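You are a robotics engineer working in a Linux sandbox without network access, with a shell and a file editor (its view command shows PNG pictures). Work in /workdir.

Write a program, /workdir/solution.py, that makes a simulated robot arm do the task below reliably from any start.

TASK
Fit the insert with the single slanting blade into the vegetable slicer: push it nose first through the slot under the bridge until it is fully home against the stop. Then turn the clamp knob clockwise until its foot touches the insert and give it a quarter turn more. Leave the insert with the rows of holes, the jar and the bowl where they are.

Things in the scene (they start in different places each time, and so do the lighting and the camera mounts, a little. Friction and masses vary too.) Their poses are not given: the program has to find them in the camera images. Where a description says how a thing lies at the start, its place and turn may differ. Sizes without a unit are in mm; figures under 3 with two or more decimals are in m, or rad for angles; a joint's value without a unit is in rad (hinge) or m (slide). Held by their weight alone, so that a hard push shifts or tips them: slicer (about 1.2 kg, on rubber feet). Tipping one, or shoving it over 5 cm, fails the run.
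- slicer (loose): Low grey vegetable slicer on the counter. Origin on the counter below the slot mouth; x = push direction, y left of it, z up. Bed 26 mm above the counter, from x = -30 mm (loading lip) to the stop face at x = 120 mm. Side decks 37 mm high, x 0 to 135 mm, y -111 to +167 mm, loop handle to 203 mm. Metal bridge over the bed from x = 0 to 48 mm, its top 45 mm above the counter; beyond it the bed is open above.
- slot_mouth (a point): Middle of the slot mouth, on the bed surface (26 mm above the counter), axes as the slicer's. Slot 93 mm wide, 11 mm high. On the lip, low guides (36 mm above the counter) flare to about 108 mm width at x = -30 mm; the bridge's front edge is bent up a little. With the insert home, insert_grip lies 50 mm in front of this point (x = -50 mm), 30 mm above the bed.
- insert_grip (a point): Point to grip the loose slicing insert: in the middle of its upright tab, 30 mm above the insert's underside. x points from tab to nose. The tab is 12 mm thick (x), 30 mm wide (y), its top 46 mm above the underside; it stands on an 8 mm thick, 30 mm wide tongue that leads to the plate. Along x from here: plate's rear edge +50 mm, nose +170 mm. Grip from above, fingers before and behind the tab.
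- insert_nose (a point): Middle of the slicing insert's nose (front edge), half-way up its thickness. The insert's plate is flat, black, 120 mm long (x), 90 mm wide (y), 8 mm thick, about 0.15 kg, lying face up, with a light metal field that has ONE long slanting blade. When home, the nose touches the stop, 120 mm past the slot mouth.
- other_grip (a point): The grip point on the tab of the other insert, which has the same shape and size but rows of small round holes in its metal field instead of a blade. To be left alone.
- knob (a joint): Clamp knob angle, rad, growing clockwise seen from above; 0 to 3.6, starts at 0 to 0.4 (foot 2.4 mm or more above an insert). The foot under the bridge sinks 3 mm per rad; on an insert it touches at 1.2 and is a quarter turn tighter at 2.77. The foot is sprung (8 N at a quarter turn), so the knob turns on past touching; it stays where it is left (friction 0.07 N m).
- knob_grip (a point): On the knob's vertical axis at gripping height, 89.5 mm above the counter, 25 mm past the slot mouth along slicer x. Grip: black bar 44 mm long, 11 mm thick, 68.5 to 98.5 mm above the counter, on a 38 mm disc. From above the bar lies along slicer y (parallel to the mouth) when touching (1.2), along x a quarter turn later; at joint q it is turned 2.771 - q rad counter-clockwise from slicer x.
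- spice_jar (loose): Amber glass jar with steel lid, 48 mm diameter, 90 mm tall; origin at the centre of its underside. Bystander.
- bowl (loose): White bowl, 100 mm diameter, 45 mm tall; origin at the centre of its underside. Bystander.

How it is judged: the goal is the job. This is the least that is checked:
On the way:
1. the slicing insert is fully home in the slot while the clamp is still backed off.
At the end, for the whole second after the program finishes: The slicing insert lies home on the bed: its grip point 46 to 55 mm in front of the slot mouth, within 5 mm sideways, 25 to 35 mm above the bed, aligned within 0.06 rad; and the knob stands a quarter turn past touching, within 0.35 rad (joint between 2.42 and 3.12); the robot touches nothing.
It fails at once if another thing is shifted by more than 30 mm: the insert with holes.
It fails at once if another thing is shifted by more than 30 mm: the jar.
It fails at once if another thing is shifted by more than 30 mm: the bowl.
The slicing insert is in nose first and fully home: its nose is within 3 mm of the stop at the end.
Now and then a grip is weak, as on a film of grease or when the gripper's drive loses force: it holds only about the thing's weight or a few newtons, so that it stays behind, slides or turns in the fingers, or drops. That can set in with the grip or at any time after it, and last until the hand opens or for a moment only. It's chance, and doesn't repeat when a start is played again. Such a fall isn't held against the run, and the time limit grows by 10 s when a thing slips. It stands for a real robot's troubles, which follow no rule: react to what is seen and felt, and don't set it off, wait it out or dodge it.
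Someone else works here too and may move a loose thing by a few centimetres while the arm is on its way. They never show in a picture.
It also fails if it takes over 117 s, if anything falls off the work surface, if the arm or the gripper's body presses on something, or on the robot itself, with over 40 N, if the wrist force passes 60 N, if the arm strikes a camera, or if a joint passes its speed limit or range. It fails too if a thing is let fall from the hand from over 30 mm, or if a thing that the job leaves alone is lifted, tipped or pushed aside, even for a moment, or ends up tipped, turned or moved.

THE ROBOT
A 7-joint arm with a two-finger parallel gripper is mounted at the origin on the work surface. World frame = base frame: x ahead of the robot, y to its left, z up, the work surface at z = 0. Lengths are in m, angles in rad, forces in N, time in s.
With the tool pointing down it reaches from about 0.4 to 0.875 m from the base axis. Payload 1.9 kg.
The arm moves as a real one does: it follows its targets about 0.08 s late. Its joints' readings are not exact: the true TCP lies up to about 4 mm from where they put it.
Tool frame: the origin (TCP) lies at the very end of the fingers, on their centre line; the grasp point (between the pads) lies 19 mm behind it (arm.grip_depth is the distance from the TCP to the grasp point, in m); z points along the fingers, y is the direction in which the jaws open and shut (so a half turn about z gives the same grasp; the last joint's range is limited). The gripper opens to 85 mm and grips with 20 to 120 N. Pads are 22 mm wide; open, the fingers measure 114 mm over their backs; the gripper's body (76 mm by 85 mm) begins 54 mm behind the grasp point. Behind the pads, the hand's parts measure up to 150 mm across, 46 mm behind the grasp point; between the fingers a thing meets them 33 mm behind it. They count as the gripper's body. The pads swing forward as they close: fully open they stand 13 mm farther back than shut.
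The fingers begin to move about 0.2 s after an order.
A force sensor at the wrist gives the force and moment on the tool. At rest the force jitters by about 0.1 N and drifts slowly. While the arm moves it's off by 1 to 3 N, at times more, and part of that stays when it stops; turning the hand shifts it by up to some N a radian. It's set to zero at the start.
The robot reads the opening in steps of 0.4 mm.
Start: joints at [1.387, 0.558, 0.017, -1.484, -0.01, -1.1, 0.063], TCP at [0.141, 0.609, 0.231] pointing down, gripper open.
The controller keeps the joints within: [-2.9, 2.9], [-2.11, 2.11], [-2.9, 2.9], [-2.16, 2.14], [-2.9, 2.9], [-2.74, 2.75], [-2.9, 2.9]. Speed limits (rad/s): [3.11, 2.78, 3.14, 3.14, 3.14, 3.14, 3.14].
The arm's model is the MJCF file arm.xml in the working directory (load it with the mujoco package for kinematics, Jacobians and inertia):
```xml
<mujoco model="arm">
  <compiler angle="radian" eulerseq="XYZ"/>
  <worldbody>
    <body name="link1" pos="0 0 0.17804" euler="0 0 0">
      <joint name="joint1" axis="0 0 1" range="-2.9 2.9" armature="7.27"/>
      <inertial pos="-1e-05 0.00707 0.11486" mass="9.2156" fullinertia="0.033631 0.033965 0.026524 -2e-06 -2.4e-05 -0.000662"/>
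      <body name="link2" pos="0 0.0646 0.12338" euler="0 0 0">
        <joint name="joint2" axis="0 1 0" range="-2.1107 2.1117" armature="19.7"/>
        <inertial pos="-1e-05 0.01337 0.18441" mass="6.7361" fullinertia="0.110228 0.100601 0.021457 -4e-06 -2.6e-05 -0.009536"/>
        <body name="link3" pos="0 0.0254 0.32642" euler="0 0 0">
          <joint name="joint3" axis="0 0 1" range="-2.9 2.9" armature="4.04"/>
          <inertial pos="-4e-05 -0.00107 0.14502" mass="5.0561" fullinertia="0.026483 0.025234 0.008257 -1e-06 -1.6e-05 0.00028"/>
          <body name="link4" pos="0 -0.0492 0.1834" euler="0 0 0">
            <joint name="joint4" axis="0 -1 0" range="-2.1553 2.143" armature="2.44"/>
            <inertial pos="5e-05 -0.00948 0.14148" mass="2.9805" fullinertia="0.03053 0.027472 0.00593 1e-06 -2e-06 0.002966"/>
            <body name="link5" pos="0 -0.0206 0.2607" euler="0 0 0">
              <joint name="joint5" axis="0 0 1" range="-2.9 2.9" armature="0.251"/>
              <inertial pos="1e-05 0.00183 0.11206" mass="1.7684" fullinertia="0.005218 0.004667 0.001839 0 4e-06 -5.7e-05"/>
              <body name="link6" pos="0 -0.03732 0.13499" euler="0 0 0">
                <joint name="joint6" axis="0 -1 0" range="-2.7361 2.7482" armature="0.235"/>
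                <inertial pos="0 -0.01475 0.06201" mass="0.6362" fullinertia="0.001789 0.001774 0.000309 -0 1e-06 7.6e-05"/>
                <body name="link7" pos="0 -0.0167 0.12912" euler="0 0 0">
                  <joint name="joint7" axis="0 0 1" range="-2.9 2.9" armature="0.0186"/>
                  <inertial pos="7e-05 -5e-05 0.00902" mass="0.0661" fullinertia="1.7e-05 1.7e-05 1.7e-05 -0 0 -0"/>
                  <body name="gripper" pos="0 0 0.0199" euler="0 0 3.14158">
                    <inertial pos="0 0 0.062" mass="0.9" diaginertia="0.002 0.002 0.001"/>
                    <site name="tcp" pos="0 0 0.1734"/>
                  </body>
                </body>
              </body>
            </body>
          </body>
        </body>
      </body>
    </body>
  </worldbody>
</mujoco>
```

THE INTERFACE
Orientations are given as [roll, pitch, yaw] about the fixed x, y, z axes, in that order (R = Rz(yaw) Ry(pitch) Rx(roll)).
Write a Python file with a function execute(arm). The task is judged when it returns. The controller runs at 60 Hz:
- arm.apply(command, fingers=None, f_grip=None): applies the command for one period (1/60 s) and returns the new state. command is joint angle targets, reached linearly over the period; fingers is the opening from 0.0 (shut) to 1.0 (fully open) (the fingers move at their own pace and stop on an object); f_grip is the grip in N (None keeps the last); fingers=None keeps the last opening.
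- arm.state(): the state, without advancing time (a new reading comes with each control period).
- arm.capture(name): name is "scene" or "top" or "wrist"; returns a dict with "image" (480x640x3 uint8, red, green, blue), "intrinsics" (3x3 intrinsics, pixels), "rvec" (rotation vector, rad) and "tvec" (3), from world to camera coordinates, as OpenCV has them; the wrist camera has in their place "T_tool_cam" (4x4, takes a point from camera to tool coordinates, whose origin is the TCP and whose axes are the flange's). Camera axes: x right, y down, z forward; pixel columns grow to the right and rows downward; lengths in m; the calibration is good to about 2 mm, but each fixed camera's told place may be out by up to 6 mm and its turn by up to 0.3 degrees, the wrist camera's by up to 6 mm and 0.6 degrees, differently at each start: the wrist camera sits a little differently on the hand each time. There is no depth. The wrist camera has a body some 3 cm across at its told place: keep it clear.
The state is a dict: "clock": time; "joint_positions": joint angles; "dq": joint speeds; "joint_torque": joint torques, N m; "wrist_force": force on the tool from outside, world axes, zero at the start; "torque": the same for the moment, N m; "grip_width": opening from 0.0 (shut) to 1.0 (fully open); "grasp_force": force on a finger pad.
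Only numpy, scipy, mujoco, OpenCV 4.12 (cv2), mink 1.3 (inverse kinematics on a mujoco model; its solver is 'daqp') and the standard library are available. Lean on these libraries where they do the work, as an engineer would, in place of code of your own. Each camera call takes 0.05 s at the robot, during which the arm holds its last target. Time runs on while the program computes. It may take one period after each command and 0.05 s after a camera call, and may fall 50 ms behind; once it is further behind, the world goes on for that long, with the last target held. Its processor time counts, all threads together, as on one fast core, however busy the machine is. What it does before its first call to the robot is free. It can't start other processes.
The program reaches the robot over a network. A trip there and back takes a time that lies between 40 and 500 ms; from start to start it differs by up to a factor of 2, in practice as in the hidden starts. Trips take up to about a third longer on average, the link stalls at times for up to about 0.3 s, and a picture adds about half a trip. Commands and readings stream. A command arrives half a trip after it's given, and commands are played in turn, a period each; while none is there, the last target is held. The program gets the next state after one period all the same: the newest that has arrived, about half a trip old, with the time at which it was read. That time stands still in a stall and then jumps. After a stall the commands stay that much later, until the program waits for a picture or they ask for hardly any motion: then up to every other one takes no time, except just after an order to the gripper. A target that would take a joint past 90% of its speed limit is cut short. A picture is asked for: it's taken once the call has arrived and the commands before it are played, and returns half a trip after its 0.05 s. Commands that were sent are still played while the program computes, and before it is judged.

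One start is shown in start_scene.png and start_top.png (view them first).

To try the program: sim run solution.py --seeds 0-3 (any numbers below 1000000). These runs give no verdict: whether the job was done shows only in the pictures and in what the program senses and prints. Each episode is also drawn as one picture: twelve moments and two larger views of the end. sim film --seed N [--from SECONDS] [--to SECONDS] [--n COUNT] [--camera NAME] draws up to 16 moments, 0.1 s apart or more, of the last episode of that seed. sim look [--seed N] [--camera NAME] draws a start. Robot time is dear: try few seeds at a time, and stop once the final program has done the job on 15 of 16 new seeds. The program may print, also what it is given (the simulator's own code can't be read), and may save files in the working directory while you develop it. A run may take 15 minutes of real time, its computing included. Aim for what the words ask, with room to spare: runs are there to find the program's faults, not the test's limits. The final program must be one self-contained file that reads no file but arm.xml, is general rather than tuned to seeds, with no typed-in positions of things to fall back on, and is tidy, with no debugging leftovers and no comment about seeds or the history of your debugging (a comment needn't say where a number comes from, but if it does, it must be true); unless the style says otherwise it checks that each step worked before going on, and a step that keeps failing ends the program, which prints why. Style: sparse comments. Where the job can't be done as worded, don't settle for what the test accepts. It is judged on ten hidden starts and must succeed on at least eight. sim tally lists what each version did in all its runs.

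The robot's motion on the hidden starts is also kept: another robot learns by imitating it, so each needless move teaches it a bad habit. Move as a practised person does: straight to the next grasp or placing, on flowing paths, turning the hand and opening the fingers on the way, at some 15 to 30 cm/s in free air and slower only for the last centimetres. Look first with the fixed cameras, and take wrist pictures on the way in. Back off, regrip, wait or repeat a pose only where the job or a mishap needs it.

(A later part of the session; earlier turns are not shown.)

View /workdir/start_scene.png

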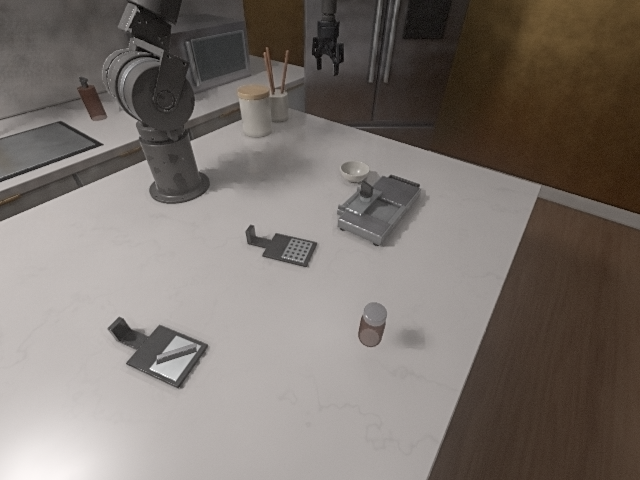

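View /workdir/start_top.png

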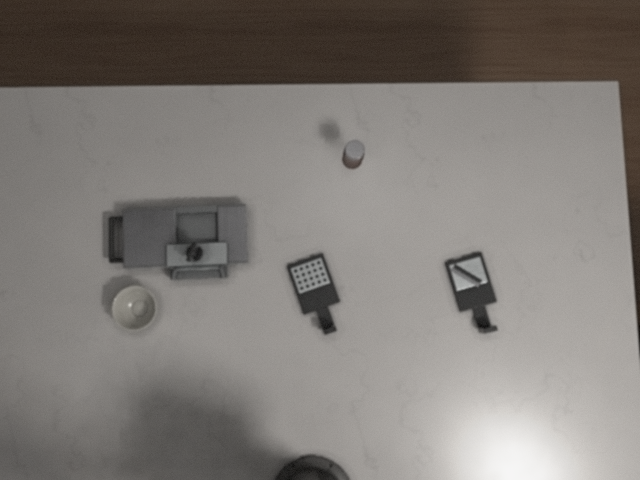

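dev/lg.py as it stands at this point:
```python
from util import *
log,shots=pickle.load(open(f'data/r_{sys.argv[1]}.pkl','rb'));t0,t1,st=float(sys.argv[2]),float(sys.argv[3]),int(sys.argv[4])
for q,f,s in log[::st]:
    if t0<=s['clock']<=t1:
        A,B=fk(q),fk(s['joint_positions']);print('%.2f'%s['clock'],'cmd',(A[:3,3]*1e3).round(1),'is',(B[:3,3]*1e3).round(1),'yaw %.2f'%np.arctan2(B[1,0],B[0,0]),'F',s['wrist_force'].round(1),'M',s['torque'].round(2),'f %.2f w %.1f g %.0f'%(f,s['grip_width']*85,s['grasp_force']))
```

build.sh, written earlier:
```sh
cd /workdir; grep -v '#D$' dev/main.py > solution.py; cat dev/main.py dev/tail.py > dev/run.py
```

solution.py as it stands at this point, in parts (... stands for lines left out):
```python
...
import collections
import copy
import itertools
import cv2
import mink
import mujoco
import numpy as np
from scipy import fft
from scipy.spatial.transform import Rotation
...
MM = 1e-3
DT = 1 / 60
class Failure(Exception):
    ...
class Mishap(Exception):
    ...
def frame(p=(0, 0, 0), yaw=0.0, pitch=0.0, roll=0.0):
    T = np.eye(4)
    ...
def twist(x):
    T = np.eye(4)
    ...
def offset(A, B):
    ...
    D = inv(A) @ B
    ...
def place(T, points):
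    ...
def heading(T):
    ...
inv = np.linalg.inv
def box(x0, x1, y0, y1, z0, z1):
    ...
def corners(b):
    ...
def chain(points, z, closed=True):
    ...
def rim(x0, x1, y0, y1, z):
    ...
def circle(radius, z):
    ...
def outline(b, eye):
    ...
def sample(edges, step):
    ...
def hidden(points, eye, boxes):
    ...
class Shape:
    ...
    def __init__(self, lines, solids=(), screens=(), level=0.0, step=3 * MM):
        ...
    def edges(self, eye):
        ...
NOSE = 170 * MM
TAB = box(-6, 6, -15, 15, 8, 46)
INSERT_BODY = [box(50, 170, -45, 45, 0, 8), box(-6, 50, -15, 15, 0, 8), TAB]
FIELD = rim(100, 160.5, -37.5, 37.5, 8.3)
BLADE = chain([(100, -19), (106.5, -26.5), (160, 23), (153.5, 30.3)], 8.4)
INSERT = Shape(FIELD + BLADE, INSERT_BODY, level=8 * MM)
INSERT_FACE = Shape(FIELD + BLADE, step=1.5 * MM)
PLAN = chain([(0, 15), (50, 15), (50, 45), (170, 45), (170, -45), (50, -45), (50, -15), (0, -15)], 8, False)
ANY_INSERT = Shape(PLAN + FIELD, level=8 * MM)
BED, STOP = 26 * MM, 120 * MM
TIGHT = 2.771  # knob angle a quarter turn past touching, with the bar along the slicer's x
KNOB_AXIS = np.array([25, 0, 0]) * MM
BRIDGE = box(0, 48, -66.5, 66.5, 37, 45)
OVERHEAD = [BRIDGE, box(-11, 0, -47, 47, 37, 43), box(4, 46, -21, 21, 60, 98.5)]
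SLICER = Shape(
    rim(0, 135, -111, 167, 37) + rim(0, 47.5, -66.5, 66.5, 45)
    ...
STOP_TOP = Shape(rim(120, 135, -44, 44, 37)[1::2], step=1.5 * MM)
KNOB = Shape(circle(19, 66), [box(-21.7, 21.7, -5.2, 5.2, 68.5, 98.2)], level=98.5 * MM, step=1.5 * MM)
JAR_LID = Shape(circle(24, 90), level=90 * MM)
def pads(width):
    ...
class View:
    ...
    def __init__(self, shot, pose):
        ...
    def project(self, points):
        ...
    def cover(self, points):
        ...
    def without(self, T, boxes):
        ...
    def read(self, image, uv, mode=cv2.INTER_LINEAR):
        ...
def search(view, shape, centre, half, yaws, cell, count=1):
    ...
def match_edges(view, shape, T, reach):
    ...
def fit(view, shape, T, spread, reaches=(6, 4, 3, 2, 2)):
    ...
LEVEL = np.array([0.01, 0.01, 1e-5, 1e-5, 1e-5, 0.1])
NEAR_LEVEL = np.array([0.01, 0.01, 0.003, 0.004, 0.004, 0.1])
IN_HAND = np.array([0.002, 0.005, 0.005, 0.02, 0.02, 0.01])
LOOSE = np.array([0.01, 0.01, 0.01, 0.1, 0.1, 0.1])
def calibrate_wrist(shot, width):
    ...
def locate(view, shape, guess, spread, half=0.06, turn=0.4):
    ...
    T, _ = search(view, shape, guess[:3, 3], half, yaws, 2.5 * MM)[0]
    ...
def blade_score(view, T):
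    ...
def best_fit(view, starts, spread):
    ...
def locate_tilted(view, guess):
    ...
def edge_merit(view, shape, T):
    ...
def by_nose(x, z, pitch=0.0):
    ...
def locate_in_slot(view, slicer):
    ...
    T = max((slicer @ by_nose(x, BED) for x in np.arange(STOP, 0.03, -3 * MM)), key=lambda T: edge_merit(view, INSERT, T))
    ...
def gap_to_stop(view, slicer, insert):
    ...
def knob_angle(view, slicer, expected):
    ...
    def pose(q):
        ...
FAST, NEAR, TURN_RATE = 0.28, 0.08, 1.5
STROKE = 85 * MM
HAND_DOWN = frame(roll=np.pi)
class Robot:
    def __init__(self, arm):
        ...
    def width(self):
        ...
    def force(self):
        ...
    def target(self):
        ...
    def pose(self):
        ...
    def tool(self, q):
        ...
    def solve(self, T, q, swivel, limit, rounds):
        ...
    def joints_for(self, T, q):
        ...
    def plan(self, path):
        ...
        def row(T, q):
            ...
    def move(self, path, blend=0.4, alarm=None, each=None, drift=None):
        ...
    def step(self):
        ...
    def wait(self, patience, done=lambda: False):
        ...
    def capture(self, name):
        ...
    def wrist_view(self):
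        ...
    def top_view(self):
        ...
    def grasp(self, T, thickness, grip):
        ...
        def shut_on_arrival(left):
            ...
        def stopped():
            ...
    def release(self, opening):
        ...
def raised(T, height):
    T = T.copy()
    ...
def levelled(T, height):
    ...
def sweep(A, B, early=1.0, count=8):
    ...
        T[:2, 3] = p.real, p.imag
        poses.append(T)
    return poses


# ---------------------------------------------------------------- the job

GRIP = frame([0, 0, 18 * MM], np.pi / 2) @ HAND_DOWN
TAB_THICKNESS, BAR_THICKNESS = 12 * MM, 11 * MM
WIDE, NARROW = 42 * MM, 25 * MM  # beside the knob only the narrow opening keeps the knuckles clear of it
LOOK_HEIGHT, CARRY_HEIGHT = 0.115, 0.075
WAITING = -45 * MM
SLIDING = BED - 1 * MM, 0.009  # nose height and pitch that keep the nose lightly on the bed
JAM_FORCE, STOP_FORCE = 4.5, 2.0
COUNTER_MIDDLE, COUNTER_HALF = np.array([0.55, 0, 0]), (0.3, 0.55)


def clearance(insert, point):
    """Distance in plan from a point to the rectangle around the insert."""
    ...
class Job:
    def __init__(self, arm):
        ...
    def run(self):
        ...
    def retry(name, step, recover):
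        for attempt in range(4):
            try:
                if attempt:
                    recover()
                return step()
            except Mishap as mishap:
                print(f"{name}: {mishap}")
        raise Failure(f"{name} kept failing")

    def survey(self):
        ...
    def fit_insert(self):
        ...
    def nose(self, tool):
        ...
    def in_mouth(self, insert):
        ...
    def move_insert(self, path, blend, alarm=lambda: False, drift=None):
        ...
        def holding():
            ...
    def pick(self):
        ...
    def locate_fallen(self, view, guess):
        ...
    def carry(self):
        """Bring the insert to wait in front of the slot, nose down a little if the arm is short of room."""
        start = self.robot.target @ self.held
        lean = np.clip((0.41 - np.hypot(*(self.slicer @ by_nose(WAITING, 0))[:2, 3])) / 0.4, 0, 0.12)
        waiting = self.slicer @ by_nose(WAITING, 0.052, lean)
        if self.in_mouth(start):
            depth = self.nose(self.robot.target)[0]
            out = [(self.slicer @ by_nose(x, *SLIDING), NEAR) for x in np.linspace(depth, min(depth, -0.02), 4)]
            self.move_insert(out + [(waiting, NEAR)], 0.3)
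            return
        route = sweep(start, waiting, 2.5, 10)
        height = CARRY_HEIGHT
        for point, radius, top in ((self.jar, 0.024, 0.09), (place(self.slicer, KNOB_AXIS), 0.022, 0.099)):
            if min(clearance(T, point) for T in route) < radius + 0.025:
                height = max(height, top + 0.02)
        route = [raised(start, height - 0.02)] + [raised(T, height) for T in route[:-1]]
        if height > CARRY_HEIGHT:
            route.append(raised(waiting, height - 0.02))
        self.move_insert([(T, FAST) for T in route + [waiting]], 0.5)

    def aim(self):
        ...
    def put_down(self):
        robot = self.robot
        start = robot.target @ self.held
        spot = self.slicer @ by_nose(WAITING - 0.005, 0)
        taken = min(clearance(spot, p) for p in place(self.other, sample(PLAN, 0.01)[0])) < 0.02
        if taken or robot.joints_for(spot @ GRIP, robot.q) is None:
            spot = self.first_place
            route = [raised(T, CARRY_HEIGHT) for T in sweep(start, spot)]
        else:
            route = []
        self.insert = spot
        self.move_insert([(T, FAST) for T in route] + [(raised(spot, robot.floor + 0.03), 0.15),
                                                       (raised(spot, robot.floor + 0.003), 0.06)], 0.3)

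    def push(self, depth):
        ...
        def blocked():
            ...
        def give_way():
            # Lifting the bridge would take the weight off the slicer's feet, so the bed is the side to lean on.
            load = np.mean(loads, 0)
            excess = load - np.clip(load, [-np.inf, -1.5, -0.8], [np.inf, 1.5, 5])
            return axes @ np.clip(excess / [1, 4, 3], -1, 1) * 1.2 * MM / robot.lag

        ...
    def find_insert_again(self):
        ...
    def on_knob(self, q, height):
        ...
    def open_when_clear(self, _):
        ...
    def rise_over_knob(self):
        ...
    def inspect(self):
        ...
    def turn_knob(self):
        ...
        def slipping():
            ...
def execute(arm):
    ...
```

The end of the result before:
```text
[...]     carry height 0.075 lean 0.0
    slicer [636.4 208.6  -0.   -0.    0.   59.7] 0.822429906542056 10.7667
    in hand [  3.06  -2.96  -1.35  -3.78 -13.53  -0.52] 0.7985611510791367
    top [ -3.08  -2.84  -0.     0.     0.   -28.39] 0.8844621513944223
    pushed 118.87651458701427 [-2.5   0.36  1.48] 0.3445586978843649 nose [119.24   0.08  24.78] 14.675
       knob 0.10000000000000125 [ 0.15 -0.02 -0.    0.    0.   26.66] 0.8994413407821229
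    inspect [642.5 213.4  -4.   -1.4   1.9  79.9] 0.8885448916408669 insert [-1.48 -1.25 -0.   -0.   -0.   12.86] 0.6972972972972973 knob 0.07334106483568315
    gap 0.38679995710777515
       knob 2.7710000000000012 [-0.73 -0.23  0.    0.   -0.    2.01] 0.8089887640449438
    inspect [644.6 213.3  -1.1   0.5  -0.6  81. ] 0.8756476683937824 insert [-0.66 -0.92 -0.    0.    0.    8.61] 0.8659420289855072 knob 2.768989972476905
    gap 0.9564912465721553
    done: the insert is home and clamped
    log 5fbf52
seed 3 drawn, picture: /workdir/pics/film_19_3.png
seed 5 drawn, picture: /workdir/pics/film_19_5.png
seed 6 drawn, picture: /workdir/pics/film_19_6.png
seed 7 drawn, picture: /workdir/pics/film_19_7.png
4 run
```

```bash
cd /workdir; python dev/lg.py f2bad7 6.6 12.5 12 | cut -c1-130; echo; python dev/lg.py f2bad7 15 20.5 7| cut -c1-130; echo; python dev/lg.py 32ba3f 9 13.3 8| cut -c1-130; sim film --seed 5 --from 16.5 --to 22 --n 12
```

```text
6.60 cmd [ 462.  -103.7   15.4] is [ 461.5 -103.9   14.8] yaw 1.10 F [ 0.7  0.  -0. ] M [-0.   -0.05  0.01] f 0.00 w 27.6 g 0
6.79 cmd [ 462.  -103.7   15.4] is [ 461.8 -103.7   14.9] yaw 1.10 F [-0.4 -1.  15.6] M [-0.28  0.02 -0.02] f 0.00 w 11.1 g 61
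7.00 cmd [ 462.  -103.7   19.8] is [ 461.8 -103.7   14.9] yaw 1.10 F [-0.5 -0.7 17.1] M [-0.22  0.02 -0.03] f 0.00 w 11.1 g 61
7.20 cmd [ 462.5 -100.1   53.4] is [ 461.8 -103.7   14.9] yaw 1.10 F [-0.5 -0.6 17.2] M [-0.22  0.03 -0.03] f 0.00 w 11.1 g 61
7.40 cmd [466.  -68.2  86. ] is [ 457.7 -103.    25.2] yaw 1.10 F [ 0.8 -2.1 -2.9] M [ 0.02  0.12 -0.01] f 0.00 w 11.1 g 58
7.60 cmd [468.3 -14.4  92.5] is [455.9 -91.3  66. ] yaw 1.12 F [ 0.3 -1.6 -1.5] M [-0.04  0.1  -0.02] f 0.00 w 11.1 g 58
7.80 cmd [464.8  41.4  92.5] is [462.  -48.3  89.1] yaw 1.18 F [ 1.  -0.4 -0.6] M [0.02 0.09 0.01] f 0.00 w 11.1 g 58
8.00 cmd [455.3  96.4  92.5] is [464.1   7.3  90.8] yaw 1.26 F [ 0.8  0.1 -2.9] M [ 0.    0.16 -0.01] f 0.00 w 11.1 g 58
8.19 cmd [439.7 150.1  92.5] is [460.3  60.6  91.1] yaw 1.34 F [ 0.7  0.1 -2.2] M [0.06 0.14 0.04] f 0.00 w 10.7 g 65
8.40 cmd [418.3 201.3  91.4] is [449.5 117.8  91.9] yaw 1.43 F [ 0.1 -0.1 -3.2] M [0.02 0.13 0.01] f 0.00 w 10.7 g 65
8.59 cmd [395.8 243.1  77.7] is [432.5 168.6  92. ] yaw 1.51 F [ 0.8  1.5 -2.1] M [0.01 0.15 0.02] f 0.00 w 10.7 g 65
8.80 cmd [387.  257.7  67.3] is [409.5 220.5  90.2] yaw 1.60 F [ 0.6  1.2 -0.9] M [0.01 0.17 0.01] f 0.00 w 10.7 g 65
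9.00 cmd [386.8 258.1  66.9] is [390.6 253.3  74.5] yaw 1.65 F [-1.4  0.1 -1.9] M [0.04 0.26 0.02] f 0.00 w 10.7 g 65
10.03 cmd [383.7 258.1  60.4] is [386.5 258.4  66.8] yaw 1.66 F [-0.3 -0.4 -1.7] M [-0.04  0.2   0.01] f 0.00 w 10.7 g 65
10.22 cmd [379.2 258.   43.7] is [386.7 258.5  66.7] yaw 1.66 F [ 0.2 -0.2 -1.2] M [-0.01  0.14  0.02] f 0.00 w 10.7 g 65
10.43 cmd [379.2 258.   31.7] is [381.4 257.4  52.9] yaw 1.66 F [-0.6  0.1 -2. ] M [-0.03  0.21 -0.  ] f 0.00 w 10.7 g 65
10.62 cmd [379.2 258.   24.4] is [379.3 257.   37.7] yaw 1.67 F [-0.3 -0.3 -2.3] M [-0.04  0.2  -0.  ] f 0.00 w 10.7 g 65
10.82 cmd [379.2 258.   24.2] is [379.1 257.5  26.9] yaw 1.66 F [-0.1 -0.  -2.1] M [-0.03  0.2  -0.01] f 0.29 w 10.7 g 65
11.03 cmd [379.2 258.   24.2] is [378.5 257.4  23.4] yaw 1.66 F [-0.5 -0.3 -1.7] M [-0.04  0.18  0.  ] f 0.29 w 10.7 g 65
11.64 cmd [379.2 258.   24.2] is [378.5 257.4  23.4] yaw 1.66 F [-0.4 -0.5  0.2] M [-0.03  0.03  0.01] f 0.29 w 24.9 g 0
11.84 cmd [379.2 258.   30.4] is [378.5 257.4  23.4] yaw 1.66 F [-0.3 -0.5  0.2] M [-0.03  0.03  0.01] f 0.29 w 24.9 g 0
12.04 cmd [380.4 258.   64.8] is [379.1 257.8  24.5] yaw 1.66 F [-0.4 -0.4 -0.3] M [-0.03  0.02  0.  ] f 0.29 w 24.9 g 0
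12.23 cmd [394.6 258.6 112.8] is [376.2 256.1  37.6] yaw 1.66 F [ 0.  -0.4  0.3] M [-0.02  0.    0.  ] f 0.49 w 24.9 g 0
12.44 cmd [413.8 259.1 140.4] is [379.  255.9  83.7] yaw 1.65 F [-1.2 -0.3  0. ] M [-0.03  0.04  0.  ] f 0.49 w 24.9 g 0

15.08 cmd [380.3 257.8  15.3] is [380.3 258.1  14.7] yaw 1.66 F [0.3 0.2 0.1] M [ 0.02 -0.03  0.  ] f 0.00 w 12.6 g 0
15.20 cmd [380.3 257.8  15.3] is [380.4 258.1  14.8] yaw 1.66 F [-1.3  0.4 12.6] M [0.12 0.07 0.01] f 0.00 w 11.1 g 61
15.32 cmd [380.3 257.8  16.8] is [380.4 258.   14.8] yaw 1.66 F [-1.2  0.5 13. ] M [0.12 0.08 0.  ] f 0.00 w 11.1 g 61
15.43 cmd [380.3 257.8  27.2] is [380.4 258.1  14.8] yaw 1.66 F [-1.2  0.5 12.9] M [0.12 0.08 0.01] f 0.00 w 11.1 g 61
15.55 cmd [380.6 257.9  50.6] is [380.4 258.   14.8] yaw 1.66 F [-1.1  0.5 12.9] M [0.14 0.07 0.02] f 0.00 w 11.1 g 61
15.67 cmd [382.5 257.9  72.2] is [380.4 258.1  16.2] yaw 1.66 F [ 0.1 -0.5 -3.1] M [0.02 0.14 0.02] f 0.00 w 11.1 g 58
15.78 cmd [385.  257.8  76.2] is [377.6 255.9  29. ] yaw 1.65 F [-0.1 -0.9 -3.6] M [-0.04  0.19 -0.01] f 0.00 w 11.1 g 58
15.89 cmd [386.2 257.7  71.3] is [375.3 254.2  51.8] yaw 1.65 F [-0.7 -1.1 -1.7] M [-0.01  0.19 -0.  ] f 0.00 w 11.1 g 58
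16.02 cmd [386.3 257.7  69.5] is [377.2 254.8  73.7] yaw 1.66 F [-1.  -0.7 -0.2] M [-0.04  0.2   0.01] f 0.00 w 11.1 g 58
16.13 cmd [386.3 257.7  69.5] is [382.5 256.8  76.7] yaw 1.66 F [ 0.1 -0.3 -0.7] M [-0.01  0.12  0.02] f 0.00 w 11.1 g 58
17.15 cmd [387.4 257.8  69. ] is [385.9 257.3  68.6] yaw 1.66 F [-0.3 -0.7 -1.7] M [-0.05  0.2  -0.  ] f 0.00 w 11.1 g 58
17.26 cmd [395.3 258.7  65.1] is [386.1 257.4  69. ] yaw 1.66 F [-0.3 -0.5 -1.6] M [-0.04  0.18  0.01] f 0.00 w 11.1 g 58
17.38 cmd [405.  259.8  59.9] is [386.2 257.6  69.4] yaw 1.66 F [-0.7 -0.7 -1.7] M [-0.08  0.21 -0.01] f 0.00 w 11.1 g 58
17.50 cmd [410.3 260.3  54. ] is [391.1 259.3  70.6] yaw 1.67 F [-1.5 -0.4 -0.2] M [-0.05  0.18  0.  ] f 0.00 w 11.9 g 13
17.62 cmd [413.5 260.6  47.9] is [401.9 260.5  68. ] yaw 1.69 F [-0.9 -0.7  0.6] M [-0.02  0.02 -0.01] f 0.00 w 5.4 g 0
17.73 cmd [415.1 260.8  45.7] is [409.7 260.4  59.5] yaw 1.69 F [ 0.7 -0.  -0.6] M [-0.02 -0.04  0.01] f 0.00 w 0.0 g 0
17.85 cmd [415.1 260.8  45.7] is [410.9 258.8  51.6] yaw 1.69 F [-1.1 -1.5 -0.5] M [-0.05  0.03  0.01] f 0.29 w 0.0 g 0
17.96 cmd [415.1 260.8  45.7] is [412.7 259.6  46.6] yaw 1.69 F [-0.4 -0.6 -0.6] M [-0.02  0.01  0.  ] f 0.29 w 0.0 g 0
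18.07 cmd [415.1 260.8  45.7] is [414.3 260.6  45.2] yaw 1.69 F [-0.1 -0.7 -0.1] M [-0.03  0.02  0.02] f 0.29 w 0.0 g 0
18.20 cmd [415.1 260.8  45.7] is [414.7 260.8  45.2] yaw 1.69 F [-0.5 -0.8  0.2] M [-0.05  0.01  0.01] f 0.29 w 2.3 g 0
18.73 cmd [415.1 260.8  46. ] is [414.8 260.9  45.2] yaw 1.69 F [-0.5 -0.7  0.1] M [-0.06  0.01  0.01] f 0.29 w 24.9 g 0
18.85 cmd [415.1 260.8  50.5] is [414.8 260.9  45.2] yaw 1.69 F [-0.6 -0.6  0.1] M [-0.04  0.03  0.  ] f 0.29 w 24.9 g 0
18.97 cmd [415.4 261.1  65.1] is [414.9 260.9  45.2] yaw 1.69 F [-0.8 -0.5 -0. ] M [-0.05  0.04  0.01] f 0.29 w 24.9 g 0
19.08 cmd [417.3 263.2  90.1] is [415.2 260.8  45.6] yaw 1.69 F [-0.7 -0.7 -0.4] M [-0.04  0.03 -0.  ] f 0.49 w 24.9 g 0
19.20 cmd [421.4 267.6 117.3] is [414.1 260.1  51.3] yaw 1.69 F [-0.5 -0.6 -1.1] M [-0.05  0.06  0.01] f 0.49 w 24.9 g 0
19.32 cmd [425.5 272.2 135.9] is [414.9 260.6  69.1] yaw 1.68 F [-0.5 -1.1 -1. ] M [-0.04  0.03  0.  ] f 0.49 w 24.9 g 0
19.43 cmd [427.7 274.5 143.7] is [418.7 262.8  96.7] yaw 1.64 F [-0.1 -1.3  0.7] M [-0.05  0.02  0.02] f 0.49 w 24.9 g 0
19.55 cmd [428. 275. 145.] is [425.  266.8 124.1] yaw 1.59 F [ 0.5 -0.2  0.6] M [-0.05 -0.01  0.  ] f 0.49 w 32.2 g 0
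19.67 cmd [428. 275. 145.] is [429.7 270.8 140.9] yaw 1.54 F [-0.2  0.9  0. ] M [-0.02 -0.    0.01] f 0.49 w 42.2 g 0
20.44 cmd [427.7 275.  144.3] is [428.1 275.  145.4] yaw 1.53 F [-0.2 -0.5 -0. ] M [-0.04  0.01  0.01] f 0.49 w 42.2 g 0

9.20 cmd [396.5 228.3  64.6] is [396.4 228.5  64.8] yaw 1.70 F [-1.2  0.3 -0.9] M [-0.01  0.12 -0.01] f 0.00 w 11.1 g 58
9.33 cmd [400.3 229.3  63.7] is [396.4 228.5  64.8] yaw 1.70 F [-1.2  0.3 -1. ] M [-0.01  0.12 -0.01] f 0.00 w 11.1 g 58
9.47 cmd [412.1 232.5  60.7] is [396.4 228.5  64.8] yaw 1.70 F [-1.2  0.2 -0.9] M [-0.02  0.13 -0.03] f 0.00 w 11.1 g 58
9.60 cmd [420.9 234.7  56. ] is [396.6 227.8  62.8] yaw 1.71 F [-2.9 -0.3 -1. ] M [-0.07  0.27 -0.02] f 0.00 w 11.1 g 58
9.73 cmd [424.7 235.3  49. ] is [411.2 232.   59.7] yaw 1.72 F [-1.7  0.5 -1.1] M [ 0.03  0.08 -0.02] f 0.00 w 11.1 g 58
9.87 cmd [429.2 235.9  44.4] is [420.4 233.7  53.7] yaw 1.72 F [-0.6  0.8 -1.4] M [ 0.03  0.04 -0.03] f 0.00 w 11.1 g 58
10.00 cmd [435.1 236.6  44.1] is [423.2 233.9  47.3] yaw 1.72 F [-1.5  0.4 -1.5] M [ 0.    0.12 -0.01] f 0.00 w 11.1 g 58
10.13 cmd [441.  237.4  44.1] is [428.2 235.3  43.6] yaw 1.72 F [-1.4  0.2 -0.8] M [-0.03  0.15 -0.03] f 0.00 w 11.1 g 58
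10.27 cmd [447.  238.2  44.1] is [436.6 237.6  43.9] yaw 1.72 F [-1.   0.5 -0.9] M [ 0.01  0.11 -0.01] f 0.00 w 11.1 g 58
10.40 cmd [454.5 239.2  44.1] is [442.2 238.1  44.3] yaw 1.72 F [-2.4  0.2 -2.1] M [-0.06  0.39 -0.  ] f 0.00 w 11.1 g 58
10.53 cmd [464.9 240.6  43.9] is [447.5 238.5  44. ] yaw 1.72 F [-1.4  0.7 -2.9] M [-0.07  0.45 -0.01] f 0.00 w 11.1 g 59
10.67 cmd [475.5 242.   43.7] is [455.5 239.4  44.1] yaw 1.72 F [-2.2 -0.5 -3.8] M [-0.08  0.66 -0.01] f 0.00 w 11.1 g 58
10.80 cmd [486.1 243.4  43.4] is [466.3 240.7  43.9] yaw 1.72 F [-1.8 -0.2 -4. ] M [-0.03  0.55 -0.02] f 0.00 w 11.1 g 59
10.93 cmd [496.6 244.8  43.1] is [477.1 242.   43.6] yaw 1.72 F [-2.5  0.  -2.5] M [-0.02  0.44 -0.02] f 0.00 w 11.1 g 59
11.07 cmd [507.2 246.2  43. ] is [487.8 243.4  43.3] yaw 1.72 F [-2.2  0.4 -2.2] M [-0.01  0.34 -0.02] f 0.00 w 11.1 g 59
11.20 cmd [517.8 247.6  42.9] is [498.4 244.8  43.1] yaw 1.72 F [-0.8  0.2 -2. ] M [0.02 0.28 0.01] f 0.00 w 11.1 g 59
11.33 cmd [528.4 249.   42.9] is [508.9 246.2  43. ] yaw 1.72 F [-1.8  1.  -2. ] M [0.08 0.32 0.02] f 0.00 w 11.1 g 59
11.47 cmd [538.9 250.4  42.8] is [519.3 247.7  43. ] yaw 1.72 F [-2.6  1.1 -1.5] M [0.18 0.38 0.06] f 0.00 w 11.1 g 59
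11.60 cmd [549.3 251.8  42.8] is [529.8 249.1  42.9] yaw 1.72 F [-2.4  1.4 -2.3] M [0.3  0.46 0.08] f 0.00 w 11.1 g 59
11.73 cmd [555.8 252.7  42.7] is [540.4 250.6  42.8] yaw 1.72 F [-2.5  2.8 -2.7] M [0.44 0.51 0.12] f 0.00 w 11.1 g 59
11.87 cmd [559.2 253.2  42.5] is [550.5 251.9  42.6] yaw 1.72 F [-1.8  2.8 -2.1] M [0.5  0.45 0.11] f 0.00 w 11.1 g 59
12.00 cmd [560.3 253.5  42.5] is [556.8 252.7  42.4] yaw 1.72 F [-2.8  3.  -1. ] M [0.6  0.37 0.12] f 0.00 w 11.1 g 59
12.13 cmd [560.9 253.8  42.5] is [559.5 253.1  42.5] yaw 1.72 F [-2.6  2.7 -2.1] M [0.52 0.45 0.1 ] f 0.00 w 11.1 g 59
12.27 cmd [561.5 254.   42.4] is [560.4 253.3  42.6] yaw 1.72 F [-2.8  2.  -2.9] M [0.38 0.46 0.07] f 0.00 w 11.1 g 59
12.40 cmd [562.1 254.1  42.2] is [560.8 253.4  42.6] yaw 1.72 F [-2.5  0.9 -3.1] M [ 0.16  0.42 -0.  ] f 0.00 w 11.1 g 59
12.53 cmd [562.8 254.2  41.9] is [561.7 253.6  42.5] yaw 1.72 F [-1.9  0.3 -2.3] M [ 0.04  0.27 -0.  ] f 0.00 w 11.1 g 59
12.67 cmd [563.4 254.2  41.9] is [562.6 253.8  42.3] yaw 1.72 F [-1.6 -0.  -1.2] M [ 0.01  0.15 -0.02] f 0.00 w 11.1 g 59
12.80 cmd [564.1 254.3  41.9] is [562.8 254.3  42. ] yaw 1.72 F [-2.6 -0.2 -0.9] M [-0.07  0.28 -0.06] f 0.00 w 11.1 g 59
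12.93 cmd [564.7 254.4  41.9] is [562.8 254.5  41.7] yaw 1.72 F [-5.1 -0.4 -0. ] M [-0.1   0.71 -0.05] f 0.00 w 11.1 g 59
13.07 cmd [564.8 254.4  41.9] is [563.4 254.6  41.7] yaw 1.72 F [-5.  -1.1 -0.8] M [-0.16  0.81 -0.05] f 0.29 w 11.1 g 59
13.20 cmd [564.8 254.4  41.9] is [564.2 254.8  41.7] yaw 1.72 F [-5.  -0.5 -1.1] M [-0.16  0.83 -0.03] f 0.29 w 11.1 g 59
picture: /workdir/pics/part_0_5.png
```

View /workdir/pics/part_0_5.png

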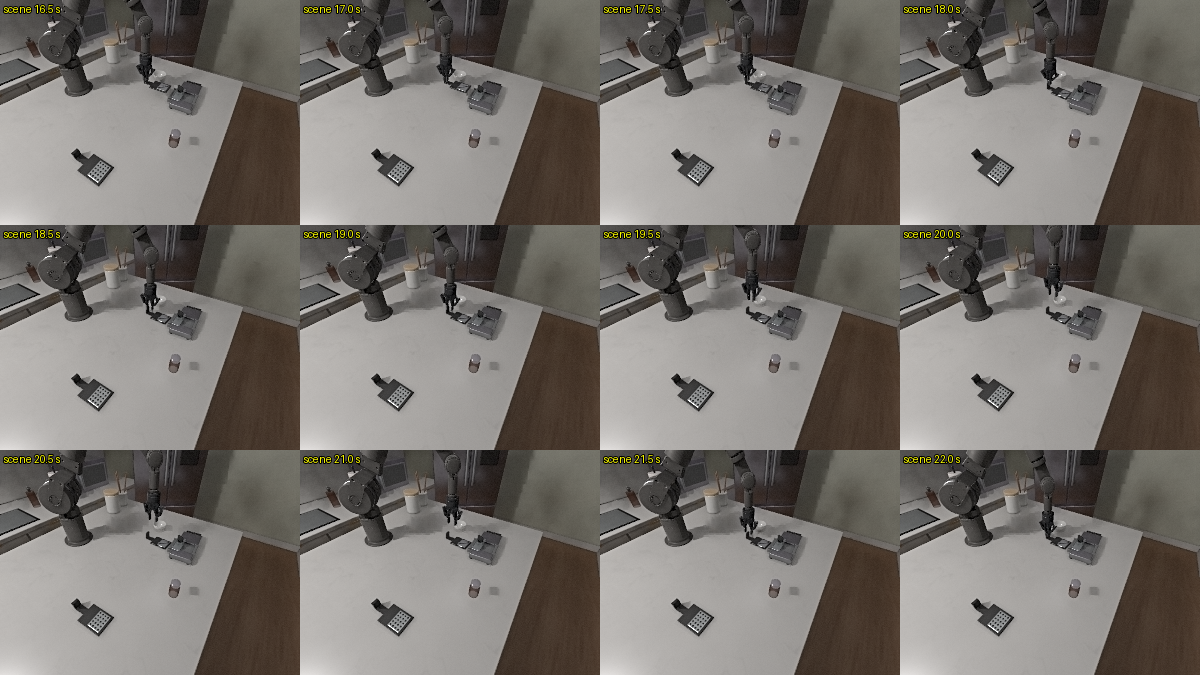

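```bash
cd /workdir; python - <<'E'
s=open('dev/main.py').read()
def rep(a,b):
    global s
    assert s.count(a)==1,a
    s=s.replace(a,b)
def cut(a,b,new):
    global s
    i=s.index(a);j=s.index(b,i);s=s[:i]+new+s[j:]
rep("18 * MM], np.pi / 2)","20 * MM], np.pi / 2)")
rep("SLIDING = BED - 1 * MM, 0.009","SLIDING = BED - 2 * MM, 0.017")
cut("            load = np.mean(loads, 0)\n            excess","        path = []",'''            _, side, up = np.mean(loads, 0)
            landed = reached > -18 * MM
            urge = [0, np.interp(side, [-3.5, -1, 1, 3.5], [-1, 0, 0, 1]), np.interp(up, [-1.2, 0.5, 5, 11], [-landed, 0, 0, 1])]
            return axes @ urge * 1.2 * MM / robot.lag

''')
rep("[-landed, 0","[-float(landed), 0")
rep("for attempt in range(4)","for attempt in range(6)")
cut("        route = sweep(start, waiting, 2.5, 10)","    def aim",'''        x, y, z = self.nose(self.robot.target)
        clear = []
        if -0.036 < x < 0.02 and abs(y) < 0.1 and z < 0.015:  # under the lip: draw it out before lifting
            start = frame(self.slicer[:3, :3] @ [-0.042 - x, 0, 2 * MM]) @ start
            clear = [(start, NEAR)]
        if np.linalg.norm((start - waiting)[:2, 3]) < 0.04:
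            route = [raised(start, 0.042)]
        else:
            route = sweep(start, waiting, 2.5, 10)
            height = self.carry_height(route)
            route = [raised(start, height - 0.02)] + [raised(T, height) for T in route[:-1]]
            if height > CARRY_HEIGHT:
                route.append(raised(waiting, height - 0.02))
        self.move_insert(clear + [(T, FAST) for T in route + [waiting]], 0.5)

    def carry_height(self, route):
        tall = (self.jar, 0.024, 0.09), (place(self.slicer, KNOB_AXIS), 0.022, 0.099)
        near = [top for point, radius, top in tall if min(clearance(T, point) for T in route) < radius + 0.025]
        print('carry over', near) #D
        return max([CARRY_HEIGHT] + [top + 0.02 for top in near])

''')
rep("            route = [raised(T, CARRY_HEIGHT) for T in sweep(start, spot)]","            route = sweep(start, spot, 0.4)\n            route = [raised(T, self.carry_height(route)) for T in route]")
rep("        self.insert = spot\n","")
open('dev/main.py','w').write(s)
E
sh dev/build.sh
cat > dev/fault.py <<'E'

_step=Robot.step;_init=Job.__init__;F={'t':None}
def _ji(s,arm): _init(s,arm);s.robot.job=s
Job.__init__=_ji
def _st(s):
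    j=s.job
    if F['t'] is None and j.held is not None:
        n=j.nose(s.target)
        if TRIG(j,s,n): F['t']=0;print('FAULT',s.state['clock'],n)
    if F['t'] is not None and F['t']<DUR:
        F['t']+=1;s.state=s.arm.apply(s.q,fingers=OPEN/85,f_grip=s.grip)
    else: _step(s)
Robot.step=_st
E
mk(){ cat dev/main.py dev/fault.py > dev/$1.py; echo "$2" >> dev/$1.py; sed "s/r_{h}/$1_{h}/" dev/tail.py >> dev/$1.py; }
mk fa "DUR,OPEN=20,17;TRIG=lambda j,s,n: abs(n[1])<.005 and abs(n[2]-BED)<.005 and n[0]>-.012"
mk fb "DUR,OPEN=40,70;TRIG=lambda j,s,n: s.grip==30 and s.opening==0 and j.knob>.5"
sim run dev/fa.py --seeds 8; sim run dev/fb.py --seeds 9
```

```text
seed 8: ran (33.21 s, 1.23 s of it while the program computed)
  peaks (forces smoothed over 0.04 s; joint_speed as a share of its limit): {'wrist_N': 19.48, 'joint_speed': 0.47}; upsets: ['slice_insert was moved 16 mm at 4.3 s']
  printed:
    calib 0.9896907216494846 0.314575
    survey [613.8 242.3  -0.   -0.    0.  338.5] 0.7453271028037384 [ 468.4 -154.8   -0.     0.     0.   -73.2] 0.9441563167315841
    insert [ 479.7 -139.1   -3.     0.2   -0.1  -51.6] 0.8415300546448088 0.9471886858520976 moved [10.13 16.52 -3.05  0.16 -0.07 21.56]
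    closed 0.011112704918032786 6.7417 [   0.    -0.1   19.5 3141.6    0.  1570.8]
    carry over []
    slicer [613.1 241.6  -0.   -0.    0.  339.1] 0.7546728971962616 9.4333
    in hand [ 0.19 -0.75  2.38  3.93 -6.9  -0.07] 0.6618705035971223
    top [ -1.35  -2.42  -0.    -0.     0.   -30.87] 0.952191235059761
    FAULT 10.1833 [-0.01 -0.    0.02]
    pushed 8.858883018041025 [-6.04 -0.04  2.89] inf nose [19.56 -0.17 24.25] 11.0667
    the insert jammed; drawing it back
    slicer [651.6 255.2  -0.   -0.    0.  349.5] 0.735981308411215 13.3333
    in hand [  6.52   0.22 -21.59  30.   -88.36  38.65] 0.7727272727272727
    fitting the insert: the insert moved in the fingers
    again [441.4 179.   -0.    0.    0.  307.2] 0.49215233 0.9674418604651163 0.9175208330500801
    fallen [(array([443.3, 182.8,  -2.4,   0.1,   0.4, 332.1]), np.float64(0.9073033707865169)), (array([443.5, 182.5,  -4.6,  13.3, -15.4, 335.1]), np.float64(0.9550561797752809))]
    insert [443.3 182.8  -2.4   0.1   0.4 332.1] 0.9073033707865169 0.9565008428632492 moved [ 2.97  3.07  0.67  0.12  0.37 24.82]
    closed 0.011112704918032786 18.9917 [   0.     0.1   20.  3141.6    0.  1570.8]
    slicer [651.6 255.2  -0.   -0.    0.  348.6] 0.7429906542056075 20.5083
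    in hand [-0.69 -0.03  1.17  4.64 -4.34  1.72] 0.6597222222222222
    top [ -1.68  -2.24  -0.    -0.     0.   -33.22] 0.9510204081632653
    pushed 118.87017099434371 [-2.54  0.7   3.92] 0.49752318422902136 nose [119.11   0.93  23.59] 24.0917
       knob 0.10000000000000125 [ 0.25  0.25 -0.   -0.    0.   34.77] 0.7430167597765364
    inspect [653.8 260.4  -4.2  -1.3   3.3 366.2] 0.9221556886227545 insert [-1.8  -1.61  0.   -0.   -0.   12.74] 0.873015873015873 knob 0.06522933042559967
    gap 0.44812291258811143
       knob 2.7710000000000012 [-0.85  0.42  0.   -0.   -0.   24.22] 0.7597765363128491
    inspect [655.7 262.1  -1.8  -0.9  -0.3 374.6] 0.8046272493573264 insert [-0.48 -0.63 -0.    0.    0.    5.1 ] 0.84 knob 2.746777736360086
    gap 0.6971572564372086
    done: the insert is home and clamped
    log 45e434
seed 8 drawn, picture: /workdir/pics/film_20_8.png
1 run
seed 9: ran (24.72 s, 0.51 s of it while the program computed)
  peaks (forces smoothed over 0.04 s; joint_speed as a share of its limit): {'wrist_N': 13.44, 'joint_speed': 0.47}; upsets: ['slice_insert was moved 22 mm at 4.1 s']
  printed:
    calib 0.9896907216494846 0.287525
    survey [682.5 166.8  -0.   -0.    0.  348.9] 0.7266355140186916 [ 555.8 -142.5   -0.     0.     0.   533.5] 0.9302547529123578
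    insert [ 532.6 -153.7   -3.2    0.7   -0.   548.7] 0.9410112359550562 0.9522530192806544 moved [-25.69   2.19  -3.16   0.7    0.    15.22]
    closed 0.011112704918032786 6.6833 [   0.     0.    19.3 3141.6    0.  1570.8]
    carry over []
    slicer [681.7 166.2  -0.   -0.    0.  349.9] 0.6682242990654206 9.075
    in hand [  2.42  -3.96  -1.16   4.08 -11.52  -3.4 ] 0.75
    top [  5.78  -1.02  -0.     0.     0.   -30.24] 0.9036697247706422
    pushed 119.48077276630018 [-3.3  -1.42  3.42] 0.9695432067006431 nose [119.54   2.36  22.83] 12.5417
       knob 0.30000000000000143 [-0.4   0.33 -0.   -0.   -0.    0.88] 0.8285714285714286
    inspect [675.9 169.5  -3.3  -1.    2.1 353.4] 0.8171091445427728 insert [-1.44 -2.24  0.    0.   -0.   23.58] 0.7846153846153846 knob 0.29911582993222074
    gap 1.2509289701981008
    FAULT 16.775 [0.2  0.04 0.06]
       knob 1.035924688989871 [ -0.37   0.54   0.    -0.    -0.   -45.36] 0.8983050847457628
    inspect [678.2 170.   -0.9   1.   -0.3 356.6] 0.9003831417624522 insert [-0.61 -1.62  0.    0.   -0.   16.5 ] 0.8296943231441049 knob 1.0812895919070196
    gap 0.8954490690993855
    turning the knob: the knob stands at 1.08 rad
       knob 2.7710000000000012 [-1.09 -0.26  0.    0.   -0.   24.48] 0.8305084745762712
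    inspect [678.8 170.2  -1.9  -1.7  -0.5 361.2] 0.8469387755102041 insert [-0.87 -1.49  0.    0.   -0.   16.6 ] 0.9130434782608695 knob 2.7465248455050575
    gap 0.9384452173965552
    done: the insert is home and clamped
    log f5b29f
seed 9 drawn, picture: /workdir/pics/film_21_9.png
1 run
```

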